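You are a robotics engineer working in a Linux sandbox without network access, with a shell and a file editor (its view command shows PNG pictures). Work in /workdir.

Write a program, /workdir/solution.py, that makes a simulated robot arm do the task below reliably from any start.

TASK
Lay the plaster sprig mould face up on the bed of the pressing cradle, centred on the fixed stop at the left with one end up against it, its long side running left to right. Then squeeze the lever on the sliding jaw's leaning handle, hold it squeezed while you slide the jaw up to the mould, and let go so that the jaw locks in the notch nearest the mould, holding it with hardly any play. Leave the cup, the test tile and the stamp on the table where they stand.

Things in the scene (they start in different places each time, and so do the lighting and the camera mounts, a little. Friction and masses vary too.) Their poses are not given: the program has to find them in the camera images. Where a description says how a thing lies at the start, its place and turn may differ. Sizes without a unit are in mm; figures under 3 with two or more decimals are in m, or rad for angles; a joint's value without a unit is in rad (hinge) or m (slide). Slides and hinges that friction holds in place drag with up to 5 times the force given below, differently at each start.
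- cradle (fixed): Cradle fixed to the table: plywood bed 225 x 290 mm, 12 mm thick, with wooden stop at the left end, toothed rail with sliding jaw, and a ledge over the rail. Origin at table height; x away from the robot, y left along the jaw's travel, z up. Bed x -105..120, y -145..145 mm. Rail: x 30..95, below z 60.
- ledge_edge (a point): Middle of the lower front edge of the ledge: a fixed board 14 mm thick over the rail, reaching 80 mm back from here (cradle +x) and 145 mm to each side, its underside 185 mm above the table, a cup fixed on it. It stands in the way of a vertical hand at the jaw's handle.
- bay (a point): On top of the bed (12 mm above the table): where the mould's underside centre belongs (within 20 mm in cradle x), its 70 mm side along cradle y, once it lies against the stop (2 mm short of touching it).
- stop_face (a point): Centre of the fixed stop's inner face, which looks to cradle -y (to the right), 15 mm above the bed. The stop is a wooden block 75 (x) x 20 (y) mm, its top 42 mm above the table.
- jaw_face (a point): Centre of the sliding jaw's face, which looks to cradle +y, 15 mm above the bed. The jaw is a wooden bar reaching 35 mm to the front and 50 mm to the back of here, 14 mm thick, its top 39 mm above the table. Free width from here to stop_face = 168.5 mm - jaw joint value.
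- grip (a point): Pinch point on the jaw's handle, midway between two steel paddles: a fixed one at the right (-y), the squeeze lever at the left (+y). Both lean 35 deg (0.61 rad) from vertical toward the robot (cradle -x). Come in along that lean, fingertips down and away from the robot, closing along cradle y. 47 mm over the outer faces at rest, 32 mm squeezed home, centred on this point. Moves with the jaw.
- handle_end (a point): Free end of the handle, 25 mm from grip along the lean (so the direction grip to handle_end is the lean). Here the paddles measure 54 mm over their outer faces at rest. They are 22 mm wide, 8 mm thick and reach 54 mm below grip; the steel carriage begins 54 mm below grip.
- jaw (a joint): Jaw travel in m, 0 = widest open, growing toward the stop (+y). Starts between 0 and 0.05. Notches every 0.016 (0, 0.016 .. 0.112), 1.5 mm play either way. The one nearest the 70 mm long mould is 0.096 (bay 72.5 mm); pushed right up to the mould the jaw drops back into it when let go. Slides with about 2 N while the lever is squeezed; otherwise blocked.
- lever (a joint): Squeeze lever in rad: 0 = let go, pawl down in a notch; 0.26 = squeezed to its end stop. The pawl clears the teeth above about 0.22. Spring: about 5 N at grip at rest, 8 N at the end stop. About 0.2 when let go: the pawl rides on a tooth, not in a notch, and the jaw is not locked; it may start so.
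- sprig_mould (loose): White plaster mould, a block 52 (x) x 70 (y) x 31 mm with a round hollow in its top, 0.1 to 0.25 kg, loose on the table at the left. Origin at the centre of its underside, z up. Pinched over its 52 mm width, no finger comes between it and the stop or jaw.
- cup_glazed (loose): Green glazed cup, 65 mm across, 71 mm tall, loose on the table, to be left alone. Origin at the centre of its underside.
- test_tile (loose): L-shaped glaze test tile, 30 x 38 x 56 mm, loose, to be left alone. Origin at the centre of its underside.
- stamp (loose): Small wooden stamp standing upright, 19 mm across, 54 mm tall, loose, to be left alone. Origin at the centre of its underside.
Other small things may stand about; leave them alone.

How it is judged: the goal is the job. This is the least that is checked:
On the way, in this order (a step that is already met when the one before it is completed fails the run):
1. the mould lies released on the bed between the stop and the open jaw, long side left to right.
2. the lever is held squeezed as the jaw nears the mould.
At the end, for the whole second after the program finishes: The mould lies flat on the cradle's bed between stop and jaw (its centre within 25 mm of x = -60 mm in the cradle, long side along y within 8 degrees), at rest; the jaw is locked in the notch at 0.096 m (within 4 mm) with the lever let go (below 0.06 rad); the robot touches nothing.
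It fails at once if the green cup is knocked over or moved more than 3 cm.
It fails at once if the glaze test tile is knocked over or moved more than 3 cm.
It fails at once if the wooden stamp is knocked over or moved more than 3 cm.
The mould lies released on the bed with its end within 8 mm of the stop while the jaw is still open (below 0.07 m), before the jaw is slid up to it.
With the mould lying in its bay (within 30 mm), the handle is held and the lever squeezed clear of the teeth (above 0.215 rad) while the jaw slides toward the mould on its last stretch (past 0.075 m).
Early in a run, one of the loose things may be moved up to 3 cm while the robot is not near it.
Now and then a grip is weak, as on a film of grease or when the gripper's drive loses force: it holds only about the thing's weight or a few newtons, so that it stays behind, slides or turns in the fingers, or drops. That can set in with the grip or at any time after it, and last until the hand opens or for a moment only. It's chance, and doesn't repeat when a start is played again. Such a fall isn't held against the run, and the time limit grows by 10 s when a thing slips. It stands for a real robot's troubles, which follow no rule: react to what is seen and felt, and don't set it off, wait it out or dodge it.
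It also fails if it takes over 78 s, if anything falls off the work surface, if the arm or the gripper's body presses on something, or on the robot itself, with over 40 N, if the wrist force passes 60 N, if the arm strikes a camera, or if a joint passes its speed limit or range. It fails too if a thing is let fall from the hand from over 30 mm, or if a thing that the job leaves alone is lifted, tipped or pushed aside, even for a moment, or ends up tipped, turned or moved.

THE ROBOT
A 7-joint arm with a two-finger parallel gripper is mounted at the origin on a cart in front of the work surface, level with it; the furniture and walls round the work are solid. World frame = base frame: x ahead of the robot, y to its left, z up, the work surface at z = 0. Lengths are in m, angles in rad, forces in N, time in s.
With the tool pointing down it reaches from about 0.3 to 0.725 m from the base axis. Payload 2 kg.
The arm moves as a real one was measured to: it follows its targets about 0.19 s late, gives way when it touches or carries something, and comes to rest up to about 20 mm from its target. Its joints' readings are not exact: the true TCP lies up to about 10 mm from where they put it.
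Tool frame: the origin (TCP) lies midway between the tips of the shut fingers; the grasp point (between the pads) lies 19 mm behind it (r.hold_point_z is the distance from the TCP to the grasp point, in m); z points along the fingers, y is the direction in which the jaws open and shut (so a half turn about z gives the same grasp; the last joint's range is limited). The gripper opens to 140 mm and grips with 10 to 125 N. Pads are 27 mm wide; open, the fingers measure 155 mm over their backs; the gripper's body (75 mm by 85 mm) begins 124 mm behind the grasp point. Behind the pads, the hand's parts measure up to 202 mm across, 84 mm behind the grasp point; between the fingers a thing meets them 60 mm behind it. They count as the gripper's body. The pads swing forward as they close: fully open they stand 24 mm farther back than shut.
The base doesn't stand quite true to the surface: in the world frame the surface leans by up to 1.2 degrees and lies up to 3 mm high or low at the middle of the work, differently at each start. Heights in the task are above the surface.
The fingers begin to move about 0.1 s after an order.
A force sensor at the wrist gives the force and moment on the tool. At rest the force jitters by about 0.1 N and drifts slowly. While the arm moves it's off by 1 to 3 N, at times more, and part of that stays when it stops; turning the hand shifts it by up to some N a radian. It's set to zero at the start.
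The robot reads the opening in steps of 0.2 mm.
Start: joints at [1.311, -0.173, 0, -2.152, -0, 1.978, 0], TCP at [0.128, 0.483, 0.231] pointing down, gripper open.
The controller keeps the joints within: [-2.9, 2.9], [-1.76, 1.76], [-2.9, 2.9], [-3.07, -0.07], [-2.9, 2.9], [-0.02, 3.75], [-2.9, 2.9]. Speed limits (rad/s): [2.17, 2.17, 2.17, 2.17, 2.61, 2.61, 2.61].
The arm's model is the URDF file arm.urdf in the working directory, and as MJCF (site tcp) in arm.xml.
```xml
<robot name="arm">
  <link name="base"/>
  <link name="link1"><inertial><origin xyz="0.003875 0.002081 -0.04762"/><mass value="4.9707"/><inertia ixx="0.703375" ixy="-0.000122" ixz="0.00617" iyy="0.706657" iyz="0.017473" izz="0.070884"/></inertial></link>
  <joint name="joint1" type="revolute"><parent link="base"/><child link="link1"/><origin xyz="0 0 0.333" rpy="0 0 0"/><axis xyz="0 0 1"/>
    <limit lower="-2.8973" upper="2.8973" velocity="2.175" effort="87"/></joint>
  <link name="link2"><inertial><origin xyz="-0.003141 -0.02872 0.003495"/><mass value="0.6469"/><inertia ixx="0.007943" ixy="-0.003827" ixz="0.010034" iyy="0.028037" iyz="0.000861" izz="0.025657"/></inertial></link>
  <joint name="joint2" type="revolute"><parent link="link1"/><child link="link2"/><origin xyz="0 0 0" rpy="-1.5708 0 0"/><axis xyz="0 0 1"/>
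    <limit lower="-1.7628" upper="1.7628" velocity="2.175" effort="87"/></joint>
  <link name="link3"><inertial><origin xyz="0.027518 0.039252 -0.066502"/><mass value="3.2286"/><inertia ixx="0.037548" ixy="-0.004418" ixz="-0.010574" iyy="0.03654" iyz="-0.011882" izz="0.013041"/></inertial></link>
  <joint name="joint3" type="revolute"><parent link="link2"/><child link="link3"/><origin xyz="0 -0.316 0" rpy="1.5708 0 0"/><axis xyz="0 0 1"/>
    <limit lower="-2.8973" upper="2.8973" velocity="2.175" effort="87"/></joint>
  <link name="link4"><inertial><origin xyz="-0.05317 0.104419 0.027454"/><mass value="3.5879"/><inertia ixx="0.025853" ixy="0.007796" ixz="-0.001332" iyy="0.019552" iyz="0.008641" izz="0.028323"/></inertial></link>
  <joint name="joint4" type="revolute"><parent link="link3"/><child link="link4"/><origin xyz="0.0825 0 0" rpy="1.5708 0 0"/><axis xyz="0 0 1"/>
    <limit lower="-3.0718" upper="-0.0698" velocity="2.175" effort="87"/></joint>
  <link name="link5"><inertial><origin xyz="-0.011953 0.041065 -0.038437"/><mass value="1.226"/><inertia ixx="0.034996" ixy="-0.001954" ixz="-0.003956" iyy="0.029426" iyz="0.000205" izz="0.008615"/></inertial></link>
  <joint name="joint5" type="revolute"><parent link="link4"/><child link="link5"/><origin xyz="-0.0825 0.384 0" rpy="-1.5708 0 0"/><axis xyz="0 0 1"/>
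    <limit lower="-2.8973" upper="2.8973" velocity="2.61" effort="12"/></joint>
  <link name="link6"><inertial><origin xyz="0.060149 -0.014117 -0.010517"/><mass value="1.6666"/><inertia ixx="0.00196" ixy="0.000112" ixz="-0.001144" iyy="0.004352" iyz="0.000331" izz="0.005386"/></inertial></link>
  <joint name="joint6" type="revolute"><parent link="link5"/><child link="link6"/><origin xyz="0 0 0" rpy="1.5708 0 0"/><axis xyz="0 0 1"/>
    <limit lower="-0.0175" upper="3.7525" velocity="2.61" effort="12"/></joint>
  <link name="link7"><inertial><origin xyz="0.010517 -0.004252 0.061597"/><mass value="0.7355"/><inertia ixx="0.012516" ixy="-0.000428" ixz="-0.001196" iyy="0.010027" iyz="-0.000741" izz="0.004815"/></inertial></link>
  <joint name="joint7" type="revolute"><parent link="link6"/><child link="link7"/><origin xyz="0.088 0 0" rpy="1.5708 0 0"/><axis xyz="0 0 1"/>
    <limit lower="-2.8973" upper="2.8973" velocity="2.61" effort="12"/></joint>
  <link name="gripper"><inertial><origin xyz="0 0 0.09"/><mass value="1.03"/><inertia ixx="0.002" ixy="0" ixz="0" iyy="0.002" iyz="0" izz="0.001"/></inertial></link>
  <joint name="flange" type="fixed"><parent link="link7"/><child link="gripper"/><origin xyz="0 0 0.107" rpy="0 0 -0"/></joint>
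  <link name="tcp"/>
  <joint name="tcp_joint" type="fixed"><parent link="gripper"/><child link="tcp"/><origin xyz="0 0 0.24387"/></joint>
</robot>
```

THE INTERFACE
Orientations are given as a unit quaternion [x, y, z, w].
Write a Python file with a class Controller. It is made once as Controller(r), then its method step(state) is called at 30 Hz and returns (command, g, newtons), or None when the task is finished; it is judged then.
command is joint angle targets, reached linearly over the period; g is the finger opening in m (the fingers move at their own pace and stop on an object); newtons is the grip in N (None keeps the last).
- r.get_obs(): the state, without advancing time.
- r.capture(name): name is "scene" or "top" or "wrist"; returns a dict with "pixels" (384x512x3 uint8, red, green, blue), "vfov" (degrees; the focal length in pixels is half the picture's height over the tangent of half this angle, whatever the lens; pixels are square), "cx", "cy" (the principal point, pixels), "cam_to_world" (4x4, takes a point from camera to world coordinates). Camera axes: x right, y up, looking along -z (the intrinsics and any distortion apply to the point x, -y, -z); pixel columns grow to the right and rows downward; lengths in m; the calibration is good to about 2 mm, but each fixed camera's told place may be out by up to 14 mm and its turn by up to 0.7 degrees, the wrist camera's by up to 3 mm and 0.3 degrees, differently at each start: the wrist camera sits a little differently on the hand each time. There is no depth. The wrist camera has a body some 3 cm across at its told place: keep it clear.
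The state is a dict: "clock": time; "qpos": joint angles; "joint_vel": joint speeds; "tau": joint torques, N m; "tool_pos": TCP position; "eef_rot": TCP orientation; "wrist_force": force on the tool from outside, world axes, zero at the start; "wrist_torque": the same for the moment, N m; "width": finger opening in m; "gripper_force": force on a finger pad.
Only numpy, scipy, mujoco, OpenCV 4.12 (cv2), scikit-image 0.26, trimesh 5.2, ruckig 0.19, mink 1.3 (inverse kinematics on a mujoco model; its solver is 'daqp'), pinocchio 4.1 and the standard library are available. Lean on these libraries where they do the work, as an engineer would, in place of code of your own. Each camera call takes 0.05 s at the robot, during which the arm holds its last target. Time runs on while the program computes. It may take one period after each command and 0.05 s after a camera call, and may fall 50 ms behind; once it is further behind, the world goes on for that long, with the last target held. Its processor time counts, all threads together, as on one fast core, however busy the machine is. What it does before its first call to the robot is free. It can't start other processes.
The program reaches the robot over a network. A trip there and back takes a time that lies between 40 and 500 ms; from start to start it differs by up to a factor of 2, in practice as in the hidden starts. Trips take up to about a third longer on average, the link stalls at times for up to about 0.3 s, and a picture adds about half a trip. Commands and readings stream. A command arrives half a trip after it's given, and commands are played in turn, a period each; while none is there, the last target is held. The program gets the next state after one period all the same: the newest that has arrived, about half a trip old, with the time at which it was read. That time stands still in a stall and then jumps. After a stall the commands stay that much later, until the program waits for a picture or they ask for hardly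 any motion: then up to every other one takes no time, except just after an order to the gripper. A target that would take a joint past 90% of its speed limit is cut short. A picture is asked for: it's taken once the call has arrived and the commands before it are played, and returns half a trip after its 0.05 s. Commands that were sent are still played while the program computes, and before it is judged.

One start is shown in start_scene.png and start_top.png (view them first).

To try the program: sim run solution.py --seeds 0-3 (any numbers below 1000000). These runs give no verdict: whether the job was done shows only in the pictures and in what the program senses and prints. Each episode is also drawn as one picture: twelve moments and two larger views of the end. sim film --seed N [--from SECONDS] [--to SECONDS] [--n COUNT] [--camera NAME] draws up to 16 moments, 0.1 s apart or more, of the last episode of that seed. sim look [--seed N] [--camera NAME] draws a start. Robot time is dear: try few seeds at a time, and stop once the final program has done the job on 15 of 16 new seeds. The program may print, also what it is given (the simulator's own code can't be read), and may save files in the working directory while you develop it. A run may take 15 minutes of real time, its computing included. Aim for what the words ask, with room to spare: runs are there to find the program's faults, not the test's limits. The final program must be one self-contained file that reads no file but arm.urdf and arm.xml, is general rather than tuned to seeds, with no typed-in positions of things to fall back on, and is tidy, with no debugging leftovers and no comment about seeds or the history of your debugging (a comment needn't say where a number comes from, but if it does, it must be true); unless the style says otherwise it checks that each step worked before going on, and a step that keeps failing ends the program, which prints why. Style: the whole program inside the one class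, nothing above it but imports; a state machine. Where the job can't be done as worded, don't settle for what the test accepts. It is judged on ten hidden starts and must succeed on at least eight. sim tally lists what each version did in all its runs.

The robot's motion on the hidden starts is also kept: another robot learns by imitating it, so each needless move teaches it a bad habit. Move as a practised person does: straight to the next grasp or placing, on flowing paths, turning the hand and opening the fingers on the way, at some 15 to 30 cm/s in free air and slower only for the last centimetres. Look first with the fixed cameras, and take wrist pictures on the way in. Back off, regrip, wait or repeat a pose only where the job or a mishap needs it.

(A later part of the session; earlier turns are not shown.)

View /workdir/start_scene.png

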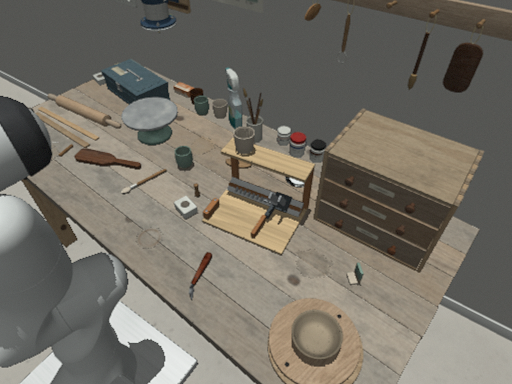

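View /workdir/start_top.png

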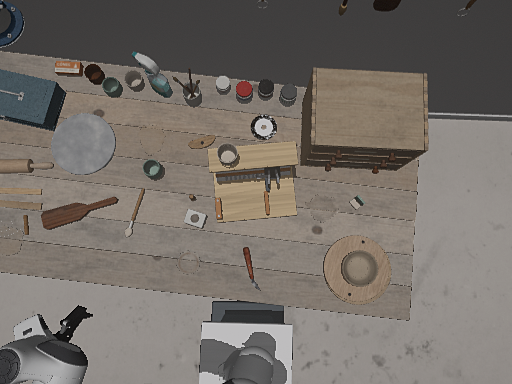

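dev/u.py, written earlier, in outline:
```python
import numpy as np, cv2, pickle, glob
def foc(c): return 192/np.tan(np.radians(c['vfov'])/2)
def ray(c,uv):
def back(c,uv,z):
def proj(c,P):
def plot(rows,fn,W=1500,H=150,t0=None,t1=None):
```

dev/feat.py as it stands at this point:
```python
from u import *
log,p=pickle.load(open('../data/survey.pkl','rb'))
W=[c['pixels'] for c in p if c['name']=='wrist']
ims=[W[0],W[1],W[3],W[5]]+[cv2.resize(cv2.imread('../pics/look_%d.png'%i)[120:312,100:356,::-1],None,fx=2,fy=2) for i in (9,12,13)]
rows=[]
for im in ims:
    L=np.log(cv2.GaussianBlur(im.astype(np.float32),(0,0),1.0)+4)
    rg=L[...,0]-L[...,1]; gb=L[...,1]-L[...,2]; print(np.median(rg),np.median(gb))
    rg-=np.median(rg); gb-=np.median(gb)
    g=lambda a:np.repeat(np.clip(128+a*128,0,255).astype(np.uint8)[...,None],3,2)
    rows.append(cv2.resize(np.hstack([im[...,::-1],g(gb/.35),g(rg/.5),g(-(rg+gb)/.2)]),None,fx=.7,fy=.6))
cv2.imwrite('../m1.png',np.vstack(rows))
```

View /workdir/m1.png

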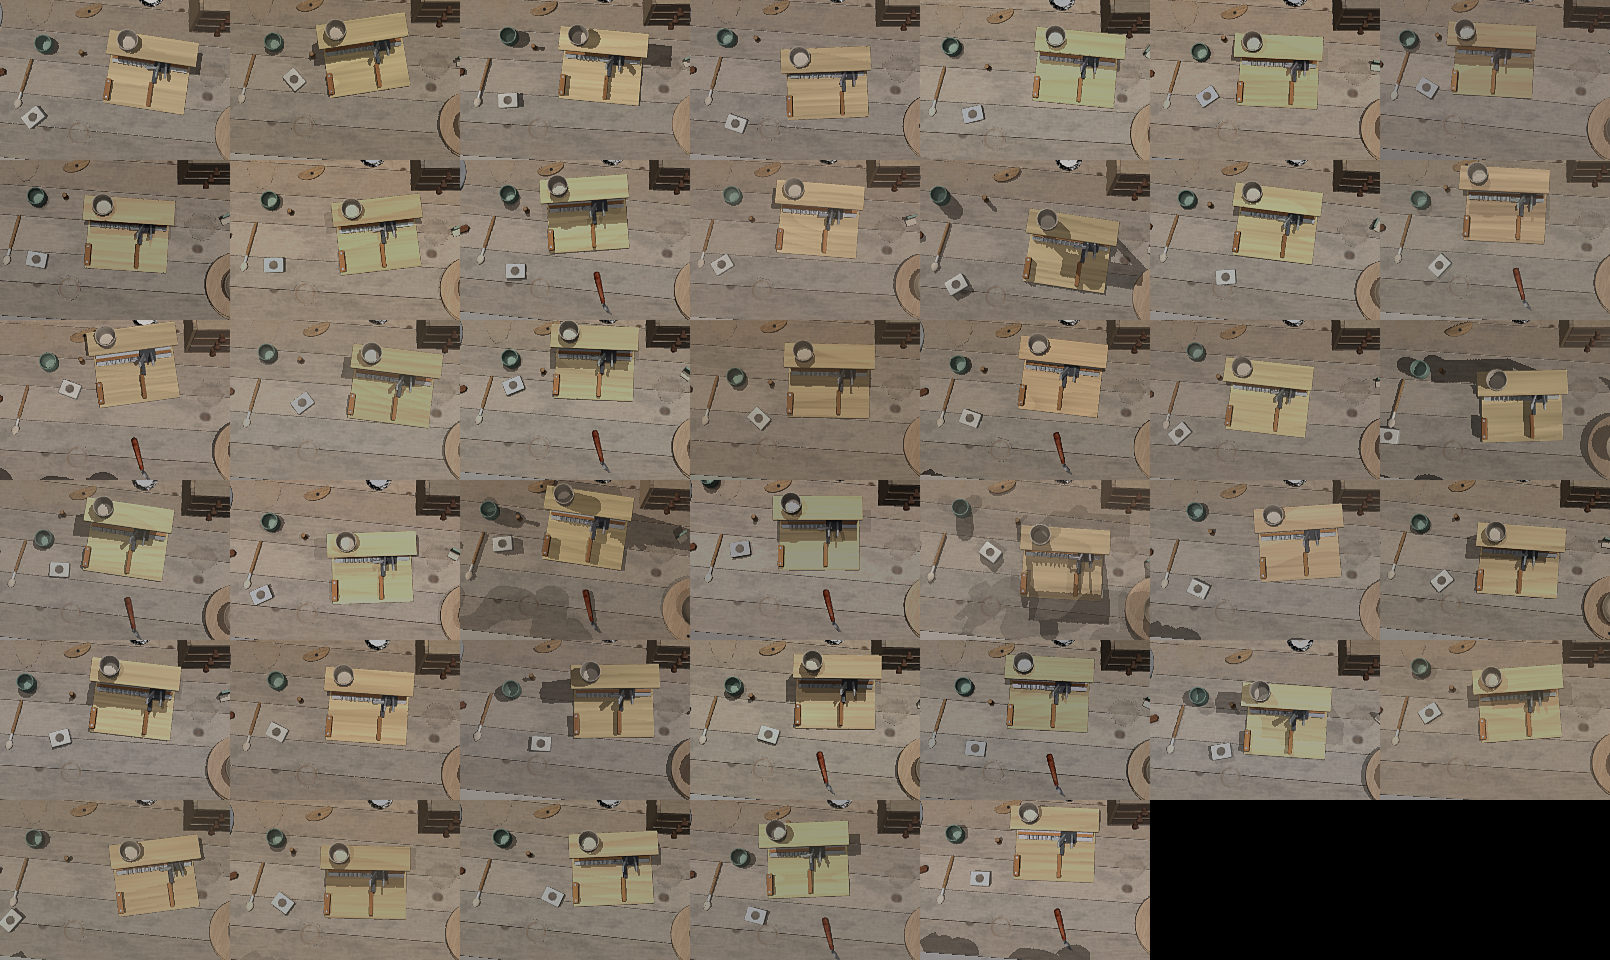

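```bash
cd /workdir; cat > solution.py <<'E'
import collections
import itertools
import types

import cv2
import mink
import mujoco
import numpy as np
from scipy.interpolate import BPoly
from scipy.optimize import least_squares
from scipy.spatial.transform import Rotation, Slerp


class Controller:
    """Lays the sprig mould against the cradle's stop and locks the jaw behind it.

    A state machine: every state is a generator method that yields once per control period
    and returns the name of the next state. Poses are 4x4 matrices; units are m, rad, N, s.
    """

    DT = 1 / 30
    MAX_VISITS = 5

    # Parts as (low corner, high corner, colour map), in the cradle's or the mould's frame.
    BED = ((-0.105, -0.145, 0.0), (0.120, 0.145, 0.012), "yellow")
    STOP = ((-0.0975, 0.125, 0.012), (-0.0225, 0.145, 0.042), "red")
    JAW_BAR = ((-0.095, -0.0575, 0.014), (-0.010, -0.0435, 0.039), "red")    # at jaw = 0
    LEDGE = ((0.040, -0.145, 0.185), (0.120, 0.145, 0.199), "yellow")
    MOULD = ((-0.026, -0.035, 0.0), (0.026, 0.035, 0.031), "pale")
    HOLLOW_RADIUS = 0.015
    RAIL_FRONT = 0.030
    BAY = np.array([-0.060, 0.090, 0.012])      # mould's origin when it touches the stop
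    GRIP = np.array([0.021, -0.080, 0.100])     # pinch point at jaw = 0
    LEAN = 0.61
    JAW_AT_MOULD = 0.0985
    JAW_NOTCH = 0.096

    # The hand.
    TIP_HEIGHT = 0.007          # TCP above the mould's underside while it is held
    CARRY_HEIGHT = 0.064        # mould's underside above the table; clears stop and stamp
    OPEN_FOR_MOULD = 0.082
    OPEN_FOR_HANDLE = 0.098
    PAWL_CLEAR_WIDTH = 0.0340
    GRIP_FORCE = 50.0
    MOULD_WEIGHT = 1.7
    BUMP_FORCE = 25.0

    # How the arm yields (joint springs plus a spring at the flange) and drags.
    JOINT_STIFFNESS = np.diag([40.0, 30, 50, 25, 35, 25, 10])
    JOINT_DAMPING = np.diag([4.0, 6, 5, 5, 3, 2, 1])
    FLANGE_STIFFNESS = np.diag([400.0] * 3 + [15.0] * 3)
    FLANGE_DAMPING = np.diag([37.0] * 3 + [2.0] * 3)
    JOINT_FRICTION = np.array([1.2, 0.95, 1.05, 0.8, 0.72, 0.65, 0.5])
    EXTRA_WEIGHT = 3.2
    MAX_TRIM = np.array([2.5, 3, 2.5, 2.5, 1.2, 1.2, 0.6])
    # With the elbow upright the leaning grasp is singular, so it swings out to the left.
    HANDLE_POSTURE = np.array([-1.0, -0.75, 1.35, -2.6, 1.5, 2.7, -0.9])

    def __init__(self, r):
        self.r = r
        self.model = mujoco.MjModel.from_xml_path("arm.xml")
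        self.data = mujoco.MjData(self.model)
        self.ik_state = mink.Configuration(self.model)
        self.ik_pose = mink.FrameTask("tcp", "site", position_cost=1.0, orientation_cost=0.3)
        self.ik_posture = mink.PostureTask(self.model, cost=0.003)
        self.ik_limits = [mink.ConfigurationLimit(self.model, min_distance_from_limits=0.06)]

        self.obs = None
        self.q = None                   # joint angles that the arm should be at
        self.target = None              # the same as a pose of the TCP
        self.opening = 0.14
        self.push = np.zeros(3)         # force that the fingertips should exert
        self.trimming = True            # learn the tracking error (not while in contact)
        self.trim = np.zeros(7)
        self.drag = np.zeros(7)
        self.lag = 10.0                 # periods from a command to its reading
        self.sent = collections.deque(maxlen=36)
        self.felt = collections.deque(maxlen=90)

        self.cradle = None
        self.mould = None
        self.in_hand = None
        self.jaw = None

        self.visits = collections.Counter()
        self.state = "survey"
        self.activity = self.survey()

    # ------------------------------------------------------------------ state machine

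    def step(self, state):
        self.obs = state
        if self.q is None:
            self.q = np.array(state["qpos"])
            self.target = self.hand()
            self.sent.extend([(self.q, self.trim)] * self.sent.maxlen)
        fresh = not self.felt or state["clock"] > self.felt[-1]["clock"]
        if fresh:
            self.felt.append(state)
        while self.activity is not None:
            try:
                next(self.activity)
                return self.servo(fresh), self.opening, self.GRIP_FORCE
            except StopIteration as finished:
                self.enter(finished.value)
        return None

    def enter(self, state):
        self.visits[state] += 1
        if self.visits[state] > self.MAX_VISITS:
            state = self.give_up(f"the step '{state}' keeps failing")
        self.state = state
        self.activity = None if state in ("done", "failed") else getattr(self, state)()

    def report(self, text):
        print(f"{self.obs['clock']:5.1f} s  {self.state}: {text}")

    def give_up(self, why):
        self.report(f"giving up, {why}")
        return "failed"

    # ------------------------------------------------------------------ states

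    def survey(self):
        """Find cradle and mould with a fixed camera."""
        for camera in ("top", "scene"):
            picture = self.look(camera)
            self.cradle = self.spot_cradle(picture)
            if self.cradle is not None:
                left = self.at(self.cradle, (-0.10, 0.36, 0.0))
                self.mould = self.spot_mould(picture, left, 0.20)
                if self.mould is not None:
                    return "reach_mould"
        self.report("cradle or mould not seen")
        yield
        return "survey"

    def reach_mould(self):
        """Go above the mould and measure it with the wrist camera."""
        above = self.shifted(self.mould_grasp(), (0, 0, 0.085))
        via = above[:3, 3].copy()
        via[2] = max(via[2], self.target[2, 3] - 0.04)
        yield from self.move(above, [via], self.upright_posture(above), self.OPEN_FOR_MOULD)
        picture = self.look("wrist")
        seen = self.spot_mould(picture, self.mould[:3, 3], 0.06)
        seen = seen if seen is None else self.fit_mould(picture, seen)
        if seen is None:
            self.report("the mould is not where it was expected")
            return "search_mould"
        self.mould = seen
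        return "grasp_mould"

    def search_mould(self):
        """Look for a mould that got away: from higher up, then with the fixed cameras."""
        high = self.target.copy()
        high[2, 3] = 0.20
        high[:3, 3] -= 0.04 * self.cradle[:3, 0]
        yield from self.move(high, opening=self.OPEN_FOR_MOULD)
        for camera in ("wrist", "top", "scene"):
            seen = self.spot_mould(self.look(camera), self.mould[:3, 3], 0.18)
            if seen is not None:
                self.mould = seen
                return "reach_mould"
        return self.give_up("no mould lying face up is to be seen")

    def grasp_mould(self):
        """Come down round the mould and pinch it over its width."""
        grasp = self.mould_grasp()
        over = grasp[:3, 3] + (0, 0, 0.06)
        clear = yield from self.move(grasp, [over, over], speed=0.17, turn=(0, 0.6))
        if clear and (yield from self.arrive(0.006)):
            self.trimming = False
            yield from self.shut_fingers()
            if self.holds_mould() and self.obs["gripper_force"] > 0.4 * self.GRIP_FORCE:
                self.in_hand = np.linalg.inv(self.hand()) @ self.mould
                self.in_hand[1, 3] = 0.0
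                return "carry_mould"
        self.report(f"no firm grip ({self.grip_reading()})")
        yield from self.open_fingers(self.OPEN_FOR_MOULD)
        self.trimming = True
        return "reach_mould"

    def carry_mould(self):
        """Carry the mould to just short of the stop, and measure both in one picture."""
        view = self.cradle @ self.pose((self.BAY[0], 0.190, self.CARRY_HEIGHT))
        view = view @ np.linalg.inv(self.held_squarely(self.in_hand))
        lifted = np.append(self.target[:2, 3], view[2, 3])
        self.trimming = True
        self.push = np.array([0, 0, self.MOULD_WEIGHT])
        yield from self.move(view, [lifted, lifted], self.upright_posture(view), turn=(0.2, 1),
                             proceed=self.holds_mould)
        if not self.holds_mould():
            return "lost_mould"
        picture = self.look("wrist")
        held = self.fit_held_mould(picture)
        if held is None or not self.holds_mould():
            return "lost_mould" if not self.holds_mould() else "set_down"
        self.in_hand = np.linalg.inv(picture.hand) @ held
        cradle = self.spot_cradle(picture, self.cradle, held)
        cradle = cradle if cradle is None else self.fit_cradle(picture, cradle, held)[0]
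        if cradle is None:
            self.report("the stop is not clearly seen")
            return "carry_mould"
        self.cradle = cradle
        return "place_mould"

    def place_mould(self):
        """Pass over the stop, come down beside it and press the mould into the corner."""
        goal = self.cradle @ self.pose(self.BAY) @ np.linalg.inv(self.held_squarely(self.in_hand))
        right, up = -self.cradle[:3, 1], self.cradle[:3, 2]
        over = goal[:3, 3] + 0.020 * right + (self.target[2, 3] - goal[2, 3]) * up
        beside = goal[:3, 3] + 0.012 * right + 0.004 * up
        clear = yield from self.move(goal, [over, over, over, beside], speed=0.20, turn=(0, 0.6),
                                     proceed=self.holds_mould)
        self.trimming = False
        if clear:
            yield from self.lean_on(-4.5 * right - 1.5 * up, 0.3)
            yield from self.come_to_rest()
        if not self.holds_mould():
            return "lost_mould"
        miss = (self.hand()[:3, 3] - goal[:3, 3]) @ self.cradle[:3, :3]
        if not clear or miss[2] > 0.012:
            self.report(f"the mould did not come down on the bed ({miss[2] * 1000:.0f} mm above)")
            return "carry_mould"
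        self.mould = self.hand() @ self.in_hand
        self.push = np.zeros(3)
        yield from self.open_fingers(0.072)
        self.trimming = True
        return "reach_handle"

    def lost_mould(self):
        """The fingers are empty: look where they last held it."""
        self.report(f"the mould slipped out ({self.grip_reading()})")
        last = next((s for s in reversed(self.felt) if s["width"] > 0.050), self.obs)
        self.mould = self.hand(last) @ self.in_hand
        self.mould = self.pose(np.append(self.mould[:2, 3], 0.0), self.yaw(self.mould))
        self.push = np.zeros(3)
        self.trimming = True
        yield
        return "reach_mould"

    def set_down(self):
        """The mould hangs askew in the fingers: lower it to the table and take it afresh."""
        self.report("the mould has shifted in the fingers")
        yield
        return "lost_mould"

    def reach_handle(self):
        """Swing round to face the handle, measure the jaw and check the mould."""
        front = self.handle_grasp(0.025 if self.jaw is None else self.jaw, back=0.080)
        risen = self.target[:3, 3] + (0, 0, 0.09)
        behind = front[:3, 3] - 0.05 * self.cradle[:3, 0] + (0, 0, 0.01)
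        yield from self.move(front, [risen, behind], self.HANDLE_POSTURE, self.OPEN_FOR_HANDLE,
                             turn=(0.1, 1))
        return "inspect"

    def inspect(self):
        """One picture from in front of the handle tells how far the job has come."""
        picture = self.look("wrist")
        mould = self.spot_mould(picture, self.at(self.cradle, self.BAY), 0.04)
        cradle, jaw = self.fit_cradle(picture, self.cradle, mould, with_jaw=True)
        if cradle is None:
            self.report("the jaw is not clearly seen")
            yield from self.wait(0.2)
            return "inspect"
        self.cradle, self.jaw = cradle, jaw
        mould = mould if mould is None else self.fit_mould(picture, mould, on=cradle)
        if mould is None:
            self.report("the mould is not in its bay")
            return "search_mould"
        self.mould = mould
        local = np.linalg.inv(cradle) @ mould
        off, gap = local[0, 3] - self.BAY[0], self.BAY[1] - local[1, 3]
        skew = np.degrees(self.half_turn(self.yaw(local)))
        self.report(f"mould {off * 1000:+.1f} mm off centre, {gap * 1000:.1f} mm from the stop, "
                    f"{skew:+.1f} deg askew; jaw at {jaw * 1000:.1f} mm")
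        if not self.visits["let_go"]:
            laid_well = abs(off) < 0.009 and gap < 0.005 and abs(skew) < 5
            return "take_handle" if laid_well else "reach_mould"
        if abs(jaw - self.JAW_NOTCH) > 0.0045 or not self.lever_returned:
            self.report("the jaw is not locked in the last notch")
            return "take_handle"
        if abs(off) > 0.015 or abs(skew) > 6:
            return self.give_up("the mould has shifted under the jaw")
        self.report("mould clamped")
        return "done"

    def take_handle(self):
        """Come in along the lean, one finger on either side of the paddles."""
        grasp = self.handle_grasp(self.jaw)
        lined_up = self.handle_grasp(self.jaw, back=0.055)[:3, 3]
        clear = yield from self.move(grasp, [lined_up, lined_up], speed=0.16, turn=(0, 0.6))
        if clear and (yield from self.arrive(0.006)):
            return "squeeze"
        self.report("the way to the handle is blocked")
        return "back_off"

    def squeeze(self):
        """Squeeze the lever home."""
        self.trimming = False
        yield from self.shut_fingers()
        if self.lever_squeezed():
            return "slide_jaw"
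        if self.obs["width"] < 0.026:
            self.report("the fingers missed the handle")
            yield from self.open_fingers(self.OPEN_FOR_HANDLE)
            return "back_off"
        return "ease_grip"

    def ease_grip(self):
        """The lever is not home: open the hand for a fresh squeeze."""
        self.report(f"the lever is not held home ({self.grip_reading()})")
        self.push = np.zeros(3)
        self.opening = 0.075
        here = self.handle_grasp(self.jaw + self.jaw_travel(self.handle_grasp(self.jaw)))
        yield from self.move(here, speed=0.1)
        yield from self.wait_until(lambda: self.obs["width"] > 0.060, 1.0)
        return "squeeze"

    def slide_jaw(self):
        """Slide the jaw until it stands against the mould."""
        goal = self.handle_grasp(self.JAW_AT_MOULD)
        left = self.cradle[:3, 1]
        self.push = 2.5 * left
        yield from self.move(goal, speed=0.11, proceed=self.lever_squeezed)
        for force in np.arange(2.5, 20.0, 7.0 * self.DT):
            if not self.lever_squeezed():
                return "ease_grip"
            if force > 9.0 and self.jaw_travel(goal) > -0.007 and self.at_rest(0.3):
                return "let_go"
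            self.push = force * left
            yield
        self.report(f"the jaw sticks {-self.jaw_travel(goal) * 1000:.0f} mm short of the mould")
        return "let_go"

    def let_go(self):
        """Let the lever out, feeling whether it follows the finger all the way."""
        yield from self.lean_on(2.5 * self.cradle[:3, 1], 0.2)
        since = self.obs["clock"]
        self.opening = self.OPEN_FOR_HANDLE
        yield from self.lean_on(np.zeros(3), 0.3)
        yield from self.wait_until(lambda: self.obs["width"] > 0.056, 1.5)
        self.lever_returned = any(s["clock"] > since and s["width"] > 0.043
                                  and s["gripper_force"] > 1.0 for s in self.felt)
        self.jaw = self.JAW_NOTCH
        return "back_off"

    def back_off(self):
        """Withdraw from the handle along its lean."""
        self.trimming = True
        yield from self.move(self.handle_grasp(self.jaw, back=0.075), speed=0.22)
        return "inspect"

    # ------------------------------------------------------------------ grasps

    def mould_grasp(self):
        """Upright hand on the mould, turned the way that it will be at the stop."""
        wanted = self.yaw(self.cradle) + np.pi / 2
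        yaw = wanted + self.half_turn(self.yaw(self.mould) + np.pi / 2 - wanted)
        position = self.mould[:3, 3] + (0, 0, self.TIP_HEIGHT)
        if yaw - np.arctan2(position[1], position[0]) > 2.7:
            yaw -= np.pi
        return self.pose(position, yaw) @ np.diag([1.0, -1, -1, 1])

    def held_squarely(self, in_hand):
        """The mould's pose in the hand, with its +y end the one away from the camera."""
        return in_hand if in_hand[0, 1] > 0 else in_hand @ self.pose((0, 0, 0), np.pi)

    def handle_grasp(self, jaw, back=0.0):
        """Hand leaning like the handle with the pads at the pinch point, or `back` before it."""
        local = self.pose(self.GRIP + (0, jaw, 0))
        local[:3, :3] = Rotation.from_euler("xy", [np.pi, -self.LEAN]).as_matrix()
        return self.cradle @ local @ self.pose((0, 0, self.r.hold_point_z - back))

    def upright_posture(self, pose):
        bearing = np.arctan2(pose[1, 3], pose[0, 3])
        return np.array([bearing, 0.1, 0, -2.3, 0, 2.4, bearing - self.yaw(pose, around=1.0)])

    # ------------------------------------------------------------------ feeling

    def hand(self, state=None):
        state = state or self.obs
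        pose = self.pose(state["tool_pos"])
        pose[:3, :3] = Rotation.from_quat(state["eef_rot"]).as_matrix()
        return pose

    def holds_mould(self):
        return 0.047 < self.obs["width"] < 0.058

    def lever_squeezed(self):
        return 0.026 < self.obs["width"] < self.PAWL_CLEAR_WIDTH

    def grip_reading(self):
        return f"{self.obs['width'] * 1000:.1f} mm, {self.obs['gripper_force']:.0f} N"

    def jaw_travel(self, pose):
        """How far the hand is beyond `pose` in the jaw's direction."""
        return (self.obs["tool_pos"] - pose[:3, 3]) @ self.cradle[:3, 1]

    def spread(self, key, seconds):
        """Range of a reading over the last `seconds`."""
        since = self.obs["clock"] - seconds
        values = [s[key] for s in self.felt if s["clock"] >= since]
        return np.linalg.norm(np.ptp(values, axis=0)) if len(values) > 2 else np.inf

    def at_rest(self, seconds):
        return self.spread("tool_pos", seconds) < 0.001

    # ------------------------------------------------------------------ moving

    def wait(self, seconds):
        for _ in range(round(seconds / self.DT)):
            yield

    def wait_until(self, condition, seconds):
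        for _ in range(round(seconds / self.DT)):
            if condition():
                return True
            yield
        return condition()

    def arrive(self, tolerance):
        return (yield from self.wait_until(
            lambda: np.linalg.norm(self.obs["tool_pos"] - self.target[:3, 3]) < tolerance, 2.0))

    def come_to_rest(self):
        yield from self.wait(self.lag * self.DT)
        yield from self.wait_until(lambda: self.at_rest(0.12), 1.0)

    def lean_on(self, force, seconds):
        for self.push in np.linspace(self.push, force, round(seconds / self.DT)):
            yield

    def shut_fingers(self):
        before, self.opening = self.obs["width"], 0.0
        yield from self.wait_until(
            lambda: self.obs["width"] < before - 0.004 and self.spread("width", 0.12) < 0.0005, 2.0)

    def open_fingers(self, width):
        before, self.opening = self.obs["width"], width
        yield from self.wait_until(lambda: self.obs["width"] > min(before, width - 0.006) + 0.002, 1.5)

    def move(self, goal, via=(), posture=None, opening=None, speed=0.33, turn=(0, 1), proceed=None):
        """Follow a Bezier curve to `goal`, turning the hand over the share `turn` of the way.

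        Brakes and returns False if the hand bumps into something or `proceed()` turns false.
        """
        q_start, first_opening = self.q, self.opening
        q_goal = self.solve_ik(goal, q_start if posture is None else posture, steps=25)
        curve = BPoly(np.array([self.target[:3, 3], *via, goal[:3, 3]])[:, None], [0, 1])
        knots = np.linspace(0, 1, 200)
        arc = np.r_[0, np.cumsum(np.linalg.norm(np.diff(curve(knots), axis=0), axis=1) + 1e-9)]
        turning = Slerp([0, 1], Rotation.from_matrix([self.target[:3, :3], goal[:3, :3]]))
        swing = np.abs(q_goal - q_start).max()
        duration = max(1.875 * arc[-1] / speed, 1.875 * swing / 1.25, 0.5)
        force = np.array(self.obs["wrist_force"])

        phase, pace, going = 0.0, 1.0, True
        while phase < 1 and pace > 0:
            bumped = np.linalg.norm(self.obs["wrist_force"] - force) > self.BUMP_FORCE
            going = going and not bumped and (proceed is None or proceed())
            pace -= 0.0 if going else 0.15
            phase = min(phase + max(pace, 0) * self.DT / duration, 1.0)
            done = phase ** 3 * (10 - 15 * phase + 6 * phase ** 2)
            turned = self.ease((done - turn[0]) / (turn[1] - turn[0]), turn)
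            self.target = self.pose(curve(np.interp(done * arc[-1], arc, knots)))
            self.target[:3, :3] = turning(turned).as_matrix()
            self.q = self.solve_ik(self.target, self.q, q_start + turned * (q_goal - q_start))
            if opening is not None:
                share = np.clip(2 * done - 0.6, 0, 1) if first_opening else 1.0
                self.opening = first_opening + share * (opening - first_opening)
            yield
        return going

    @staticmethod
    def ease(x, window):
        """Ramp from 0 to 1, rounded at those ends of the window that lie within the move."""
        first, last = float(window[0] == 0), float(window[1] == 1)
        x = np.clip(x, 0, 1)
        return np.clip(first * x * (1 - x) ** 2 + (3 - last) * x ** 2 * (1 - x) + x ** 3, 0, 1)

    def solve_ik(self, pose, seed, posture=None, steps=3):
        self.ik_state.update(seed)
        self.ik_pose.set_target(mink.SE3.from_matrix(pose))
        self.ik_posture.set_target(seed if posture is None else posture)
        for _ in range(steps):
            change = mink.solve_ik(self.ik_state, [self.ik_pose, self.ik_posture], 1.0, "daqp",
                                   damping=1e-9, limits=self.ik_limits)
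            self.ik_state.integrate_inplace(change, 0.25 / max(0.25, np.abs(change).max()))
        return self.ik_state.q

    def servo(self, fresh):
        """Joint targets that lead the soft arm by just enough to make it follow `self.q`."""
        model, data = self.model, self.data
        velocity = (self.q - self.sent[0][0]) / self.DT
        acceleration = (velocity - (self.sent[0][0] - self.sent[1][0]) / self.DT) / self.DT
        data.qpos[:] = self.q
        mujoco.mj_forward(model, data)
        flange, tip, inertial = np.zeros((6, 7)), np.zeros((3, 7)), np.zeros(7)
        mujoco.mj_jacBody(model, data, flange[:3], flange[3:], model.body("gripper").id)
        mujoco.mj_jacSite(model, data, tip, None, model.site("tcp").id)
        mujoco.mj_mulM(model, data, inertial, np.clip(acceleration, -4, 4))
        stiffness = self.JOINT_STIFFNESS + flange.T @ self.FLANGE_STIFFNESS @ flange
        damping = self.JOINT_DAMPING + flange.T @ self.FLANGE_DAMPING @ flange

        if fresh:
            self.learn_trim(stiffness)
        self.drag = np.clip(self.drag + np.clip(velocity * self.DT / 0.001, -0.4, 0.4), -1, 1)
        torque = (inertial + damping @ velocity + self.JOINT_FRICTION * self.drag + self.trim
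                  + self.EXTRA_WEIGHT * flange[2] + self.push @ tip)
        self.sent.appendleft((self.q, self.trim))
        low, high = model.jnt_range.T
        return np.clip(self.q + np.linalg.solve(stiffness, torque), low + 0.02, high - 0.02)

    def learn_trim(self, stiffness):
        """Compare the delayed reading with the command that it answers and trim the rest away."""
        past = np.array([q for q, _ in self.sent])
        errors = past - self.obs["qpos"]
        window = np.arange(2, min(int(self.lag) + 4, len(past) - 1))
        distance = np.linalg.norm(errors[window], axis=1) + 1e-6 * np.abs(window - self.lag)
        age = window[np.argmin(distance)]
        rate = np.linalg.norm(past[age] - past[age + 1]) / self.DT
        if rate > 0.25:
            self.lag += 0.2 * (age - self.lag)
        if self.trimming:
            needed = self.sent[age][1] + stiffness @ errors[age]
            gain = 2.5 * self.DT / (1 + (rate / 0.3) ** 2)
            self.trim = np.clip(self.trim + gain * (needed - self.trim), -self.MAX_TRIM, self.MAX_TRIM)

    # ------------------------------------------------------------------ seeing

    def look(self, camera):
        """A picture with colour maps that shadows hardly change, zero for the table's colour."""
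        shot = self.r.capture(camera)
        self.obs = self.r.get_obs()
        self.sent.extendleft([self.sent[0]] * self.sent.maxlen)
        rgb = shot["pixels"].astype(np.float32)
        smooth = cv2.GaussianBlur(rgb, (0, 0), 0.9 if camera == "wrist" else 0.5)
        log = np.log(smooth + 4)
        dark = (smooth[..., 0] + smooth[..., 1] + smooth[..., 2] < 54).astype(np.uint8)
        hidden = cv2.dilate(dark, np.ones((5, 5), np.uint8)) > 0
        red, yellow = log[..., 0] - log[..., 1], log[..., 1] - log[..., 2]
        sample = ~hidden[::4, ::4]
        red -= np.percentile(red[::4, ::4][sample], 40)
        yellow -= np.percentile(yellow[::4, ::4][sample], 35)
        focal = rgb.shape[0] / 2 / np.tan(np.radians(shot["vfov"]) / 2)
        lens = np.array([[focal, 0, shot["cx"]], [0, focal, shot["cy"]], [0, 0, 1]])
        matrix = lens @ np.diag([1, -1, -1]) @ np.linalg.inv(shot["cam_to_world"])[:3]
        maps = {"red": red, "yellow": yellow, "pale": -red - yellow, "bright": log[..., 2]}
        return types.SimpleNamespace(camera=camera, rgb=rgb, maps=maps, hidden=hidden,
                                     matrix=matrix, hand=self.hand())

    @staticmethod
    def project(picture, pose, points):
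        matrix = picture.matrix @ pose
        pixels = points @ matrix[:, :3].T + matrix[:, 3]
        return pixels[:, :2] / pixels[:, 2:]

    @staticmethod
    def sample(image, pixels):
        return cv2.remap(image, pixels.astype(np.float32), None, cv2.INTER_LINEAR)

    def outline(self, picture, pose, part):
        """Corners of a box's outline in the picture, in order: (3D points, pixels)."""
        corners = np.array(list(itertools.product(*zip(part[0], part[1]))))
        pixels = self.project(picture, pose, corners)
        order = cv2.convexHull(pixels.astype(np.float32), returnPoints=False).ravel()
        return corners[order], pixels[order]

    def covered(self, picture, things):
        """Mask of what the fingers and the (pose, part) pairs in `things` hide."""
        mask = picture.hidden.astype(np.uint8)
        for pose, part in things:
            polygon = [np.round(self.outline(picture, pose, part)[1]).astype(np.int32)]
            cv2.fillPoly(mask, polygon, 1)
            cv2.polylines(mask, polygon, True, 1, 5)
        return mask

    def match(self, picture, layers, centre, reach, yaws, cell, method=cv2.TM_CCORR):
        """Best place and turn for a set of templates, each laid on its own level plane.

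        A layer is (image, height, half size, template as a function of x and y).
        """
        shifts = round(reach / cell)
        scores = np.zeros((len(yaws), 2 * shifts + 1, 2 * shifts + 1), np.float32)
        for image, height, half_size, template in layers:
            half = round(half_size / cell)
            corner = centre[:2] - (half + shifts) * cell
            plane = np.array([[cell, 0, corner[0]], [0, cell, corner[1]],
                              [0, 0, centre[2] + height], [0, 0, 1]])
            flat = cv2.warpPerspective(image, picture.matrix @ plane, (2 * (half + shifts) + 1,) * 2,
                                       flags=cv2.INTER_LINEAR | cv2.WARP_INVERSE_MAP)
            y, x = np.mgrid[-half:half + 1, -half:half + 1] * cell
            for score, yaw in zip(scores, yaws):
                c, s = np.cos(yaw), np.sin(yaw)
                weights = template(c * x + s * y, c * y - s * x).astype(np.float32)
                score += cv2.matchTemplate(flat, weights, method) / len(layers)
        best, row, column = np.unravel_index(np.argmax(scores), scores.shape)
        offset = np.array([column - shifts, row - shifts, 0]) * cell
        return self.pose(centre + offset, yaws[best]), scores[best, row, column]

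    @staticmethod
    def contrast(low, high, rim, hole=0.0):
        """Template for the mean inside a rectangle less the mean in a rim (and a hole)."""
        def template(x, y):
            out = np.maximum.reduce([low[0] - x, x - high[0], low[1] - y, y - high[1]])
            centre = np.hypot(x, y) < hole
            inside, around = (out <= 0) & ~centre, (out > 0) & (out < rim)
            weights = inside / inside.sum() - around / around.sum()
            return weights if not hole else (weights + inside / inside.sum() - centre / centre.sum()) / 2
        return template

    def spot_cradle(self, picture, near=None, mould=None):
        """Rough pose of the cradle, anywhere in reach or `near` an earlier estimate."""
        seen = 1 - self.covered(picture, [] if mould is None else [(mould, self.MOULD)])
        yellow = np.tanh((picture.maps["yellow"] - 0.09) / 0.05) * seen
        red = np.tanh((picture.maps["red"] - 0.17) / 0.07) * seen
        open_bed = (self.RAIL_FRONT, self.BED[1][1])
        layers = [(yellow, self.BED[1][2], 0.21, self.contrast(self.BED[0], open_bed, 0.02)),
                  (red, self.STOP[1][2], 0.19, self.contrast(*self.STOP[:2], 0.012))]
        if near is None:
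            layers.append((yellow, self.LEDGE[1][2], 0.22, self.contrast(*self.LEDGE[:2], 0.02)))
            pose, score = self.match(picture, layers, np.array([0.55, 0.0, 0.0]), 0.24,
                                     np.radians(np.arange(-24, 25, 4)), 0.006)
            pose, score = self.match(picture, layers, pose[:3, 3], 0.012,
                                     self.yaw(pose) + np.radians(np.arange(-3, 4)), 0.003)
        else:
            pose, score = self.match(picture, layers, near[:3, 3], 0.045,
                                     self.yaw(near) + np.radians([-2, 0, 2]), 0.003)
        self.score = score
        return pose if score > 0.4 else None

    def spot_mould(self, picture, centre, reach):
        """Rough pose of a mould lying face up within `reach` of `centre`."""
        seen = (~picture.hidden).astype(np.float32)
        pale = np.tanh(picture.maps["pale"] / 0.15)
        bright = picture.maps["bright"] - np.median(picture.maps["bright"][::4, ::4])
        likeness = (pale + np.clip(bright, 0, 0.5)) * seen
        template = self.contrast(*self.MOULD[:2], 0.014, self.HOLLOW_RADIUS)
        layers = [(likeness, self.MOULD[1][2], 0.06, template)]
        pose, score = self.match(picture, layers, centre, reach, np.radians(np.arange(0, 180, 12)),
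                                 0.003, cv2.TM_CCORR)
        pose, score = self.match(picture, layers, pose[:3, 3], 0.006,
                                 self.yaw(pose) + np.radians(np.arange(-9, 10, 3)), 0.002, cv2.TM_CCORR)
        self.score = score
        return pose if score > 0.2 else None

    def edge_points(self, picture, pose, part, spacing):
        """Points along a box's outline, with their outward normals in the picture."""
        corners, pixels = self.outline(picture, pose, part)
        points, normals = [], []
        for a, b, pa, pb in zip(corners, np.roll(corners, -1, 0), pixels, np.roll(pixels, -1, 0)):
            length = np.linalg.norm(b - a)
            along = np.arange(0.004, length - 0.004, spacing)
            if np.linalg.norm(pb - pa) > 8 and len(along):
                normal = np.array([pb[1] - pa[1], pa[0] - pb[0]]) / np.linalg.norm(pb - pa)
                points.append(a + np.outer(along / length, b - a))
                normals.append(np.tile(normal * np.sign(normal @ (pa - pixels.mean(0))), (len(along), 1)))
        return np.vstack(points), np.vstack(normals)

    def find_edges(self, picture, pixels, normals, colour, mask, span):
        """Search along each normal for the place where `colour` falls off.

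        Returns the pixels found, which of them are sound, and how many could be looked at.
        """
        offsets = np.arange(-span - 2, span + 2.01, 0.5)
        rays = pixels[:, None] + offsets[:, None] * normals[:, None]
        profile = self.sample(picture.maps[colour], rays)
        free = self.sample((1 - mask).astype(np.float32), rays) > 0.99
        fall = np.where(free[:, :-8] & free[:, 8:], profile[:, :-8] - profile[:, 8:], 0)
        best = np.argmax(fall, axis=1)
        visible = free[:, len(offsets) // 2 - 4] & free[:, len(offsets) // 2 + 4]
        sound = visible & (fall.max(axis=1) > (0.025 if colour == "pale" else 0.07))
        found = pixels + offsets[4 + best, None] * normals

        # Blur pulls a colour edge to its darker side: move it to where the two colours mix evenly.
        steps = np.arange(-2.75, 2.8, 0.5)
        colours = self.sample(picture.rgb, found[:, None] + steps[:, None] * normals[:, None])
        change = colours[:, 0] - colours[:, -1]
        inner = np.einsum("nkc,nc->nk", colours - colours[:, -1:], change)
        share = np.clip(inner / (np.sum(change ** 2, axis=1, keepdims=True) + 1e-6), 0, 1).mean(axis=1)
        shift = np.where(np.linalg.norm(change, axis=1) > 20, (share - 0.5) * 6, 0)
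        return found + shift[:, None] * normals, sound, visible.sum()

    def fit(self, picture, prior, sigma, start, edges):
        """Adjust a pose (and the jaw's travel) until the model's edges lie on the picture's.

        `sigma` weighs the departure from `prior`: x, y, z, three turns, jaw. `edges(pose, jaw)`
        lists (points, normals, colour, mask, moves with the jaw). Returns the pose, the jaw and,
        for each entry of that list, the number of points that agree and that could be seen.
        """
        def pose_of(x):
            step = self.pose(x[:3])
            step[:3, :3] = Rotation.from_rotvec(x[3:6]).as_matrix()
            return prior @ step

        def misfit(x):
            moved = points + np.outer(sliding, (0, x[6], 0))
            return np.sum((self.project(picture, pose_of(x), moved) - found) * normals, axis=1)

        first = np.linalg.inv(prior) @ start[0]
        x = np.r_[first[:3, 3], Rotation.from_matrix(first[:3, :3]).as_rotvec(), start[1]]
        for span in (9, 4, 2):
            rows, visible = [], []
            for i, (p, n, colour, mask, slides) in enumerate(edges(pose_of(x), x[6])):
                pixels = self.project(picture, pose_of(x), p)
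                hits, sound, count = self.find_edges(picture, pixels, n, colour, mask, span)
                table = np.c_[p - slides * np.array([0, x[6], 0]), n, hits, np.tile((slides, i), (len(p), 1))]
                rows.append(table[sound])
                visible.append(count)
            points, normals, found, sliding, owner = np.split(np.vstack(rows), [3, 5, 7, 8], axis=1)
            if len(points) < 12:
                return None, None, None, None
            x = least_squares(
                lambda x: np.r_[np.arcsinh(misfit(x) / (0.2 * span)) * 0.2 * span / 1.5, x / sigma],
                x, x_scale=0.01, method="lm", max_nfev=60, xtol=1e-3).x
        agree = np.bincount(owner[np.abs(misfit(x)) < 1.5, 0].astype(int), minlength=len(visible))
        self.debug = (picture, found, misfit(x), x, agree, visible)
        return pose_of(x), x[6], agree, np.array(visible)

    def mould_edges(self, picture):
        mask = self.covered(picture, [])
        angles = np.linspace(0, 2 * np.pi, 24, endpoint=False)
        circle = np.c_[np.cos(angles), np.sin(angles), 0 * angles] * self.HOLLOW_RADIUS
        circle[:, 2] = self.MOULD[1][2]

        def edges(pose, jaw):
            rim = self.project(picture, pose, circle)
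            inward = rim.mean(axis=0) - rim
            inward /= np.linalg.norm(inward, axis=1, keepdims=True)
            return [(*self.edge_points(picture, pose, self.MOULD, 0.003), "pale", mask, False),
                    (circle, inward, "pale", mask, False)]
        return edges

    def fit_mould(self, picture, rough, on=None):
        """Exact pose of a mould lying on the table, or `on` the cradle's bed."""
        prior, sigma = rough, [0.05, 0.05, 0.006, 0.012, 0.012, 0.5, 1.0]
        if on is not None:
            local = np.linalg.inv(on) @ rough
            prior = on @ self.pose((*local[:2, 3], self.BAY[2]), self.yaw(local))
            sigma = [0.05, 0.05, 0.0005, 0.003, 0.003, 0.5, 1.0]
        pose, _, agree, visible = self.fit(picture, prior, sigma, (prior, 0.0), self.mould_edges(picture))
        return pose if pose is not None and np.all(agree > np.maximum(0.55 * visible, (20, 6))) else None

    def fit_held_mould(self, picture):
        """Pose of the mould in the fingers, where it may have slid or turned about their axis."""
        expected = picture.hand @ self.in_hand
        rough = self.spot_mould(picture, expected[:3, 3], 0.03)
        start = expected if rough is None else self.shifted(expected, rough[:3, 3] - expected[:3, 3])
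        sigma = [0.004, 0.02, 0.006, 0.1, 0.01, 0.04, 1.0]
        pose, _, agree, visible = self.fit(picture, expected, sigma, (start, 0.0), self.mould_edges(picture))
        return pose if pose is not None and np.all(agree > np.maximum(0.55 * visible, (12, 6))) else None

    def fit_cradle(self, picture, rough, mould, with_jaw=False):
        """Exact pose of the cradle from the outlines of bed, stop and (if asked for) jaw bar."""
        loose = [] if mould is None else [(mould, self.MOULD)]
        front = self.covered(picture, loose)

        def edges(pose, jaw):
            points, normals = self.edge_points(picture, pose, self.BED, 0.005)
            bare = points[:, 0] < self.RAIL_FRONT - 0.01
            behind = self.covered(picture, loose + [(pose, self.STOP)])
            parts = [(points[bare], normals[bare], "yellow", behind, False),
                     (*self.edge_points(picture, pose, self.STOP, 0.003), "red", front, False)]
            if with_jaw:
                bar = [np.add(corner, (0, jaw, 0)) for corner in self.JAW_BAR[:2]]
                parts.append((*self.edge_points(picture, pose, bar, 0.003), "red", front, True))
            return parts

        jaw = 0.0
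        if with_jaw:
            travels = np.arange(-0.01, 0.12, 0.001)
            top = np.mgrid[-0.085:-0.02:8j, self.JAW_BAR[0][1]:self.JAW_BAR[1][1]:5j, 0.03:0.03:1j]
            points = top.reshape(3, -1).T + travels[:, None, None] * (0, 1, 0)
            pixels = self.project(picture, rough, points.reshape(-1, 3)).reshape(len(travels), -1, 2)
            jaw = travels[np.argmax(self.sample(picture.maps["red"], pixels).mean(axis=1))]
        sigma = [0.03, 0.03, 0.006, 0.012, 0.012, 0.1, 1.0]
        pose, jaw, agree, visible = self.fit(picture, rough, sigma, (rough, jaw), edges)
        needed = (30, -1, 20) if with_jaw else (15, 15)
        sound = pose is not None and np.all(agree > needed) and agree.sum() > 0.55 * visible.sum()
        return (pose, jaw) if sound else (None, None)

    # ------------------------------------------------------------------ geometry

    @staticmethod
    def pose(position, yaw=0.0):
        pose = np.eye(4)
        pose[:2, :2] = [[np.cos(yaw), -np.sin(yaw)], [np.sin(yaw), np.cos(yaw)]]
        pose[:3, 3] = position
        return pose

    @staticmethod
    def shifted(pose, offset):
        pose = pose.copy()
        pose[:3, 3] += offset
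        return pose

    @staticmethod
    def at(pose, point):
        return pose[:3, :3] @ point + pose[:3, 3]

    @staticmethod
    def yaw(pose, around=0.0):
        return (np.arctan2(pose[1, 0], pose[0, 0]) - around + np.pi) % (2 * np.pi) - np.pi + around

    @staticmethod
    def half_turn(angle):
        """The angle brought within a quarter turn of zero by half turns."""
        return (angle + np.pi / 2) % np.pi - np.pi / 2
E
cat > dev/off.py <<'E'
import sys,os,time; os.chdir('/workdir'); sys.path[:0]=['/workdir','/workdir/dev']
from u import *
from solution import Controller
from scipy.spatial.transform import Rotation as Rot
class R:
    hold_point_z=.0188
    def capture(s,n): return s.c
    def get_obs(s): return s.c['st']
r=R(); C=Controller(r); C.sent.append((0,0))
def look(c,name='wrist'): r.c=c; return C.look(name)
def desc(P): return 'None' if P is None else '%s %s'%((P[:3,3]*1000).round(1),Rot.from_matrix(P[:3,:3]).as_euler('xyz',degrees=True).round(1))
def draw(dbgs,k=3,extra=()):
    im=cv2.resize(dbgs[0][0].rgb[...,::-1].astype(np.uint8),None,fx=k,fy=k,interpolation=cv2.INTER_CUBIC)
    for pic,found,mis,x,ag,vis in dbgs:
        for f,m in zip(found,mis): cv2.circle(im,tuple(np.round((f+.5)*k-.5).astype(int)),2,(0,200,0) if abs(m)<.6 else (0,0,255) if m>0 else (255,0,0),-1)
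    return im
E
cat > dev/t1.py <<'E'
from off import *
log,p=pickle.load(open('data/survey.pkl','rb'))
base=p[0]; tiles=[]
for s in range(40):
    c=dict(base); c['pixels']=cv2.imread('data/top/%d.png'%s)[...,::-1].copy()
    t=time.process_time(); pic=look(c,'top'); cr=C.spot_cradle(pic); s1=C.score; m=C.spot_mould(pic,C.at(cr,(-.1,.36,0)),.2)
    print(s,desc(cr),'%.2f'%s1,desc(m),'%.2f'%C.score,desc(np.linalg.inv(cr)@m) if m is not None else '','%.2fs'%(time.process_time()-t))
    im=c['pixels'][...,::-1].copy()
    for P,part in ((cr,C.BED),(cr,C.STOP),(m,C.MOULD)):
        if P is not None: cv2.polylines(im,[np.round(C.outline(pic,P,part)[1]).astype(np.int32)],True,(255,0,0),1)
    tiles.append(im[130:290,110:340])
cv2.imwrite('m1.png',np.vstack([np.hstack(tiles[i:i+7]+[tiles[0]*0]*(7-len(tiles[i:i+7]))) for i in range(0,40,7)]))
W=[c for c in p if c['name']=='wrist']; out=[]
pic=look(base,'top'); cr=C.spot_cradle(pic); m=C.spot_mould(pic,C.at(cr,(-.1,.36,0)),.2)
for i in (0,1):
    t=time.process_time();pic=look(W[i]); a=C.spot_mould(pic,m[:3,3],.06); b=C.fit_mould(pic,a); print(desc(a),C.score,desc(b),C.debug[4:],time.process_time()-t); out.append(draw([C.debug],6)[800:1700,1200:2200])
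cv2.imwrite('m2.png',np.hstack(out)); out=[]
for i in (3,4,5,6):
    t=time.process_time();pic=look(W[i]); a=C.spot_cradle(pic,cr); b,j=C.fit_cradle(pic,a,None,i>3); print(desc(a),C.score,desc(b),j,C.debug[4:],time.process_time()-t); out.append(draw([C.debug],2))
cv2.imwrite('m3.png',np.vstack([np.hstack(out[:2]),np.hstack(out[2:])]))
E
cd dev; python t1.py
```

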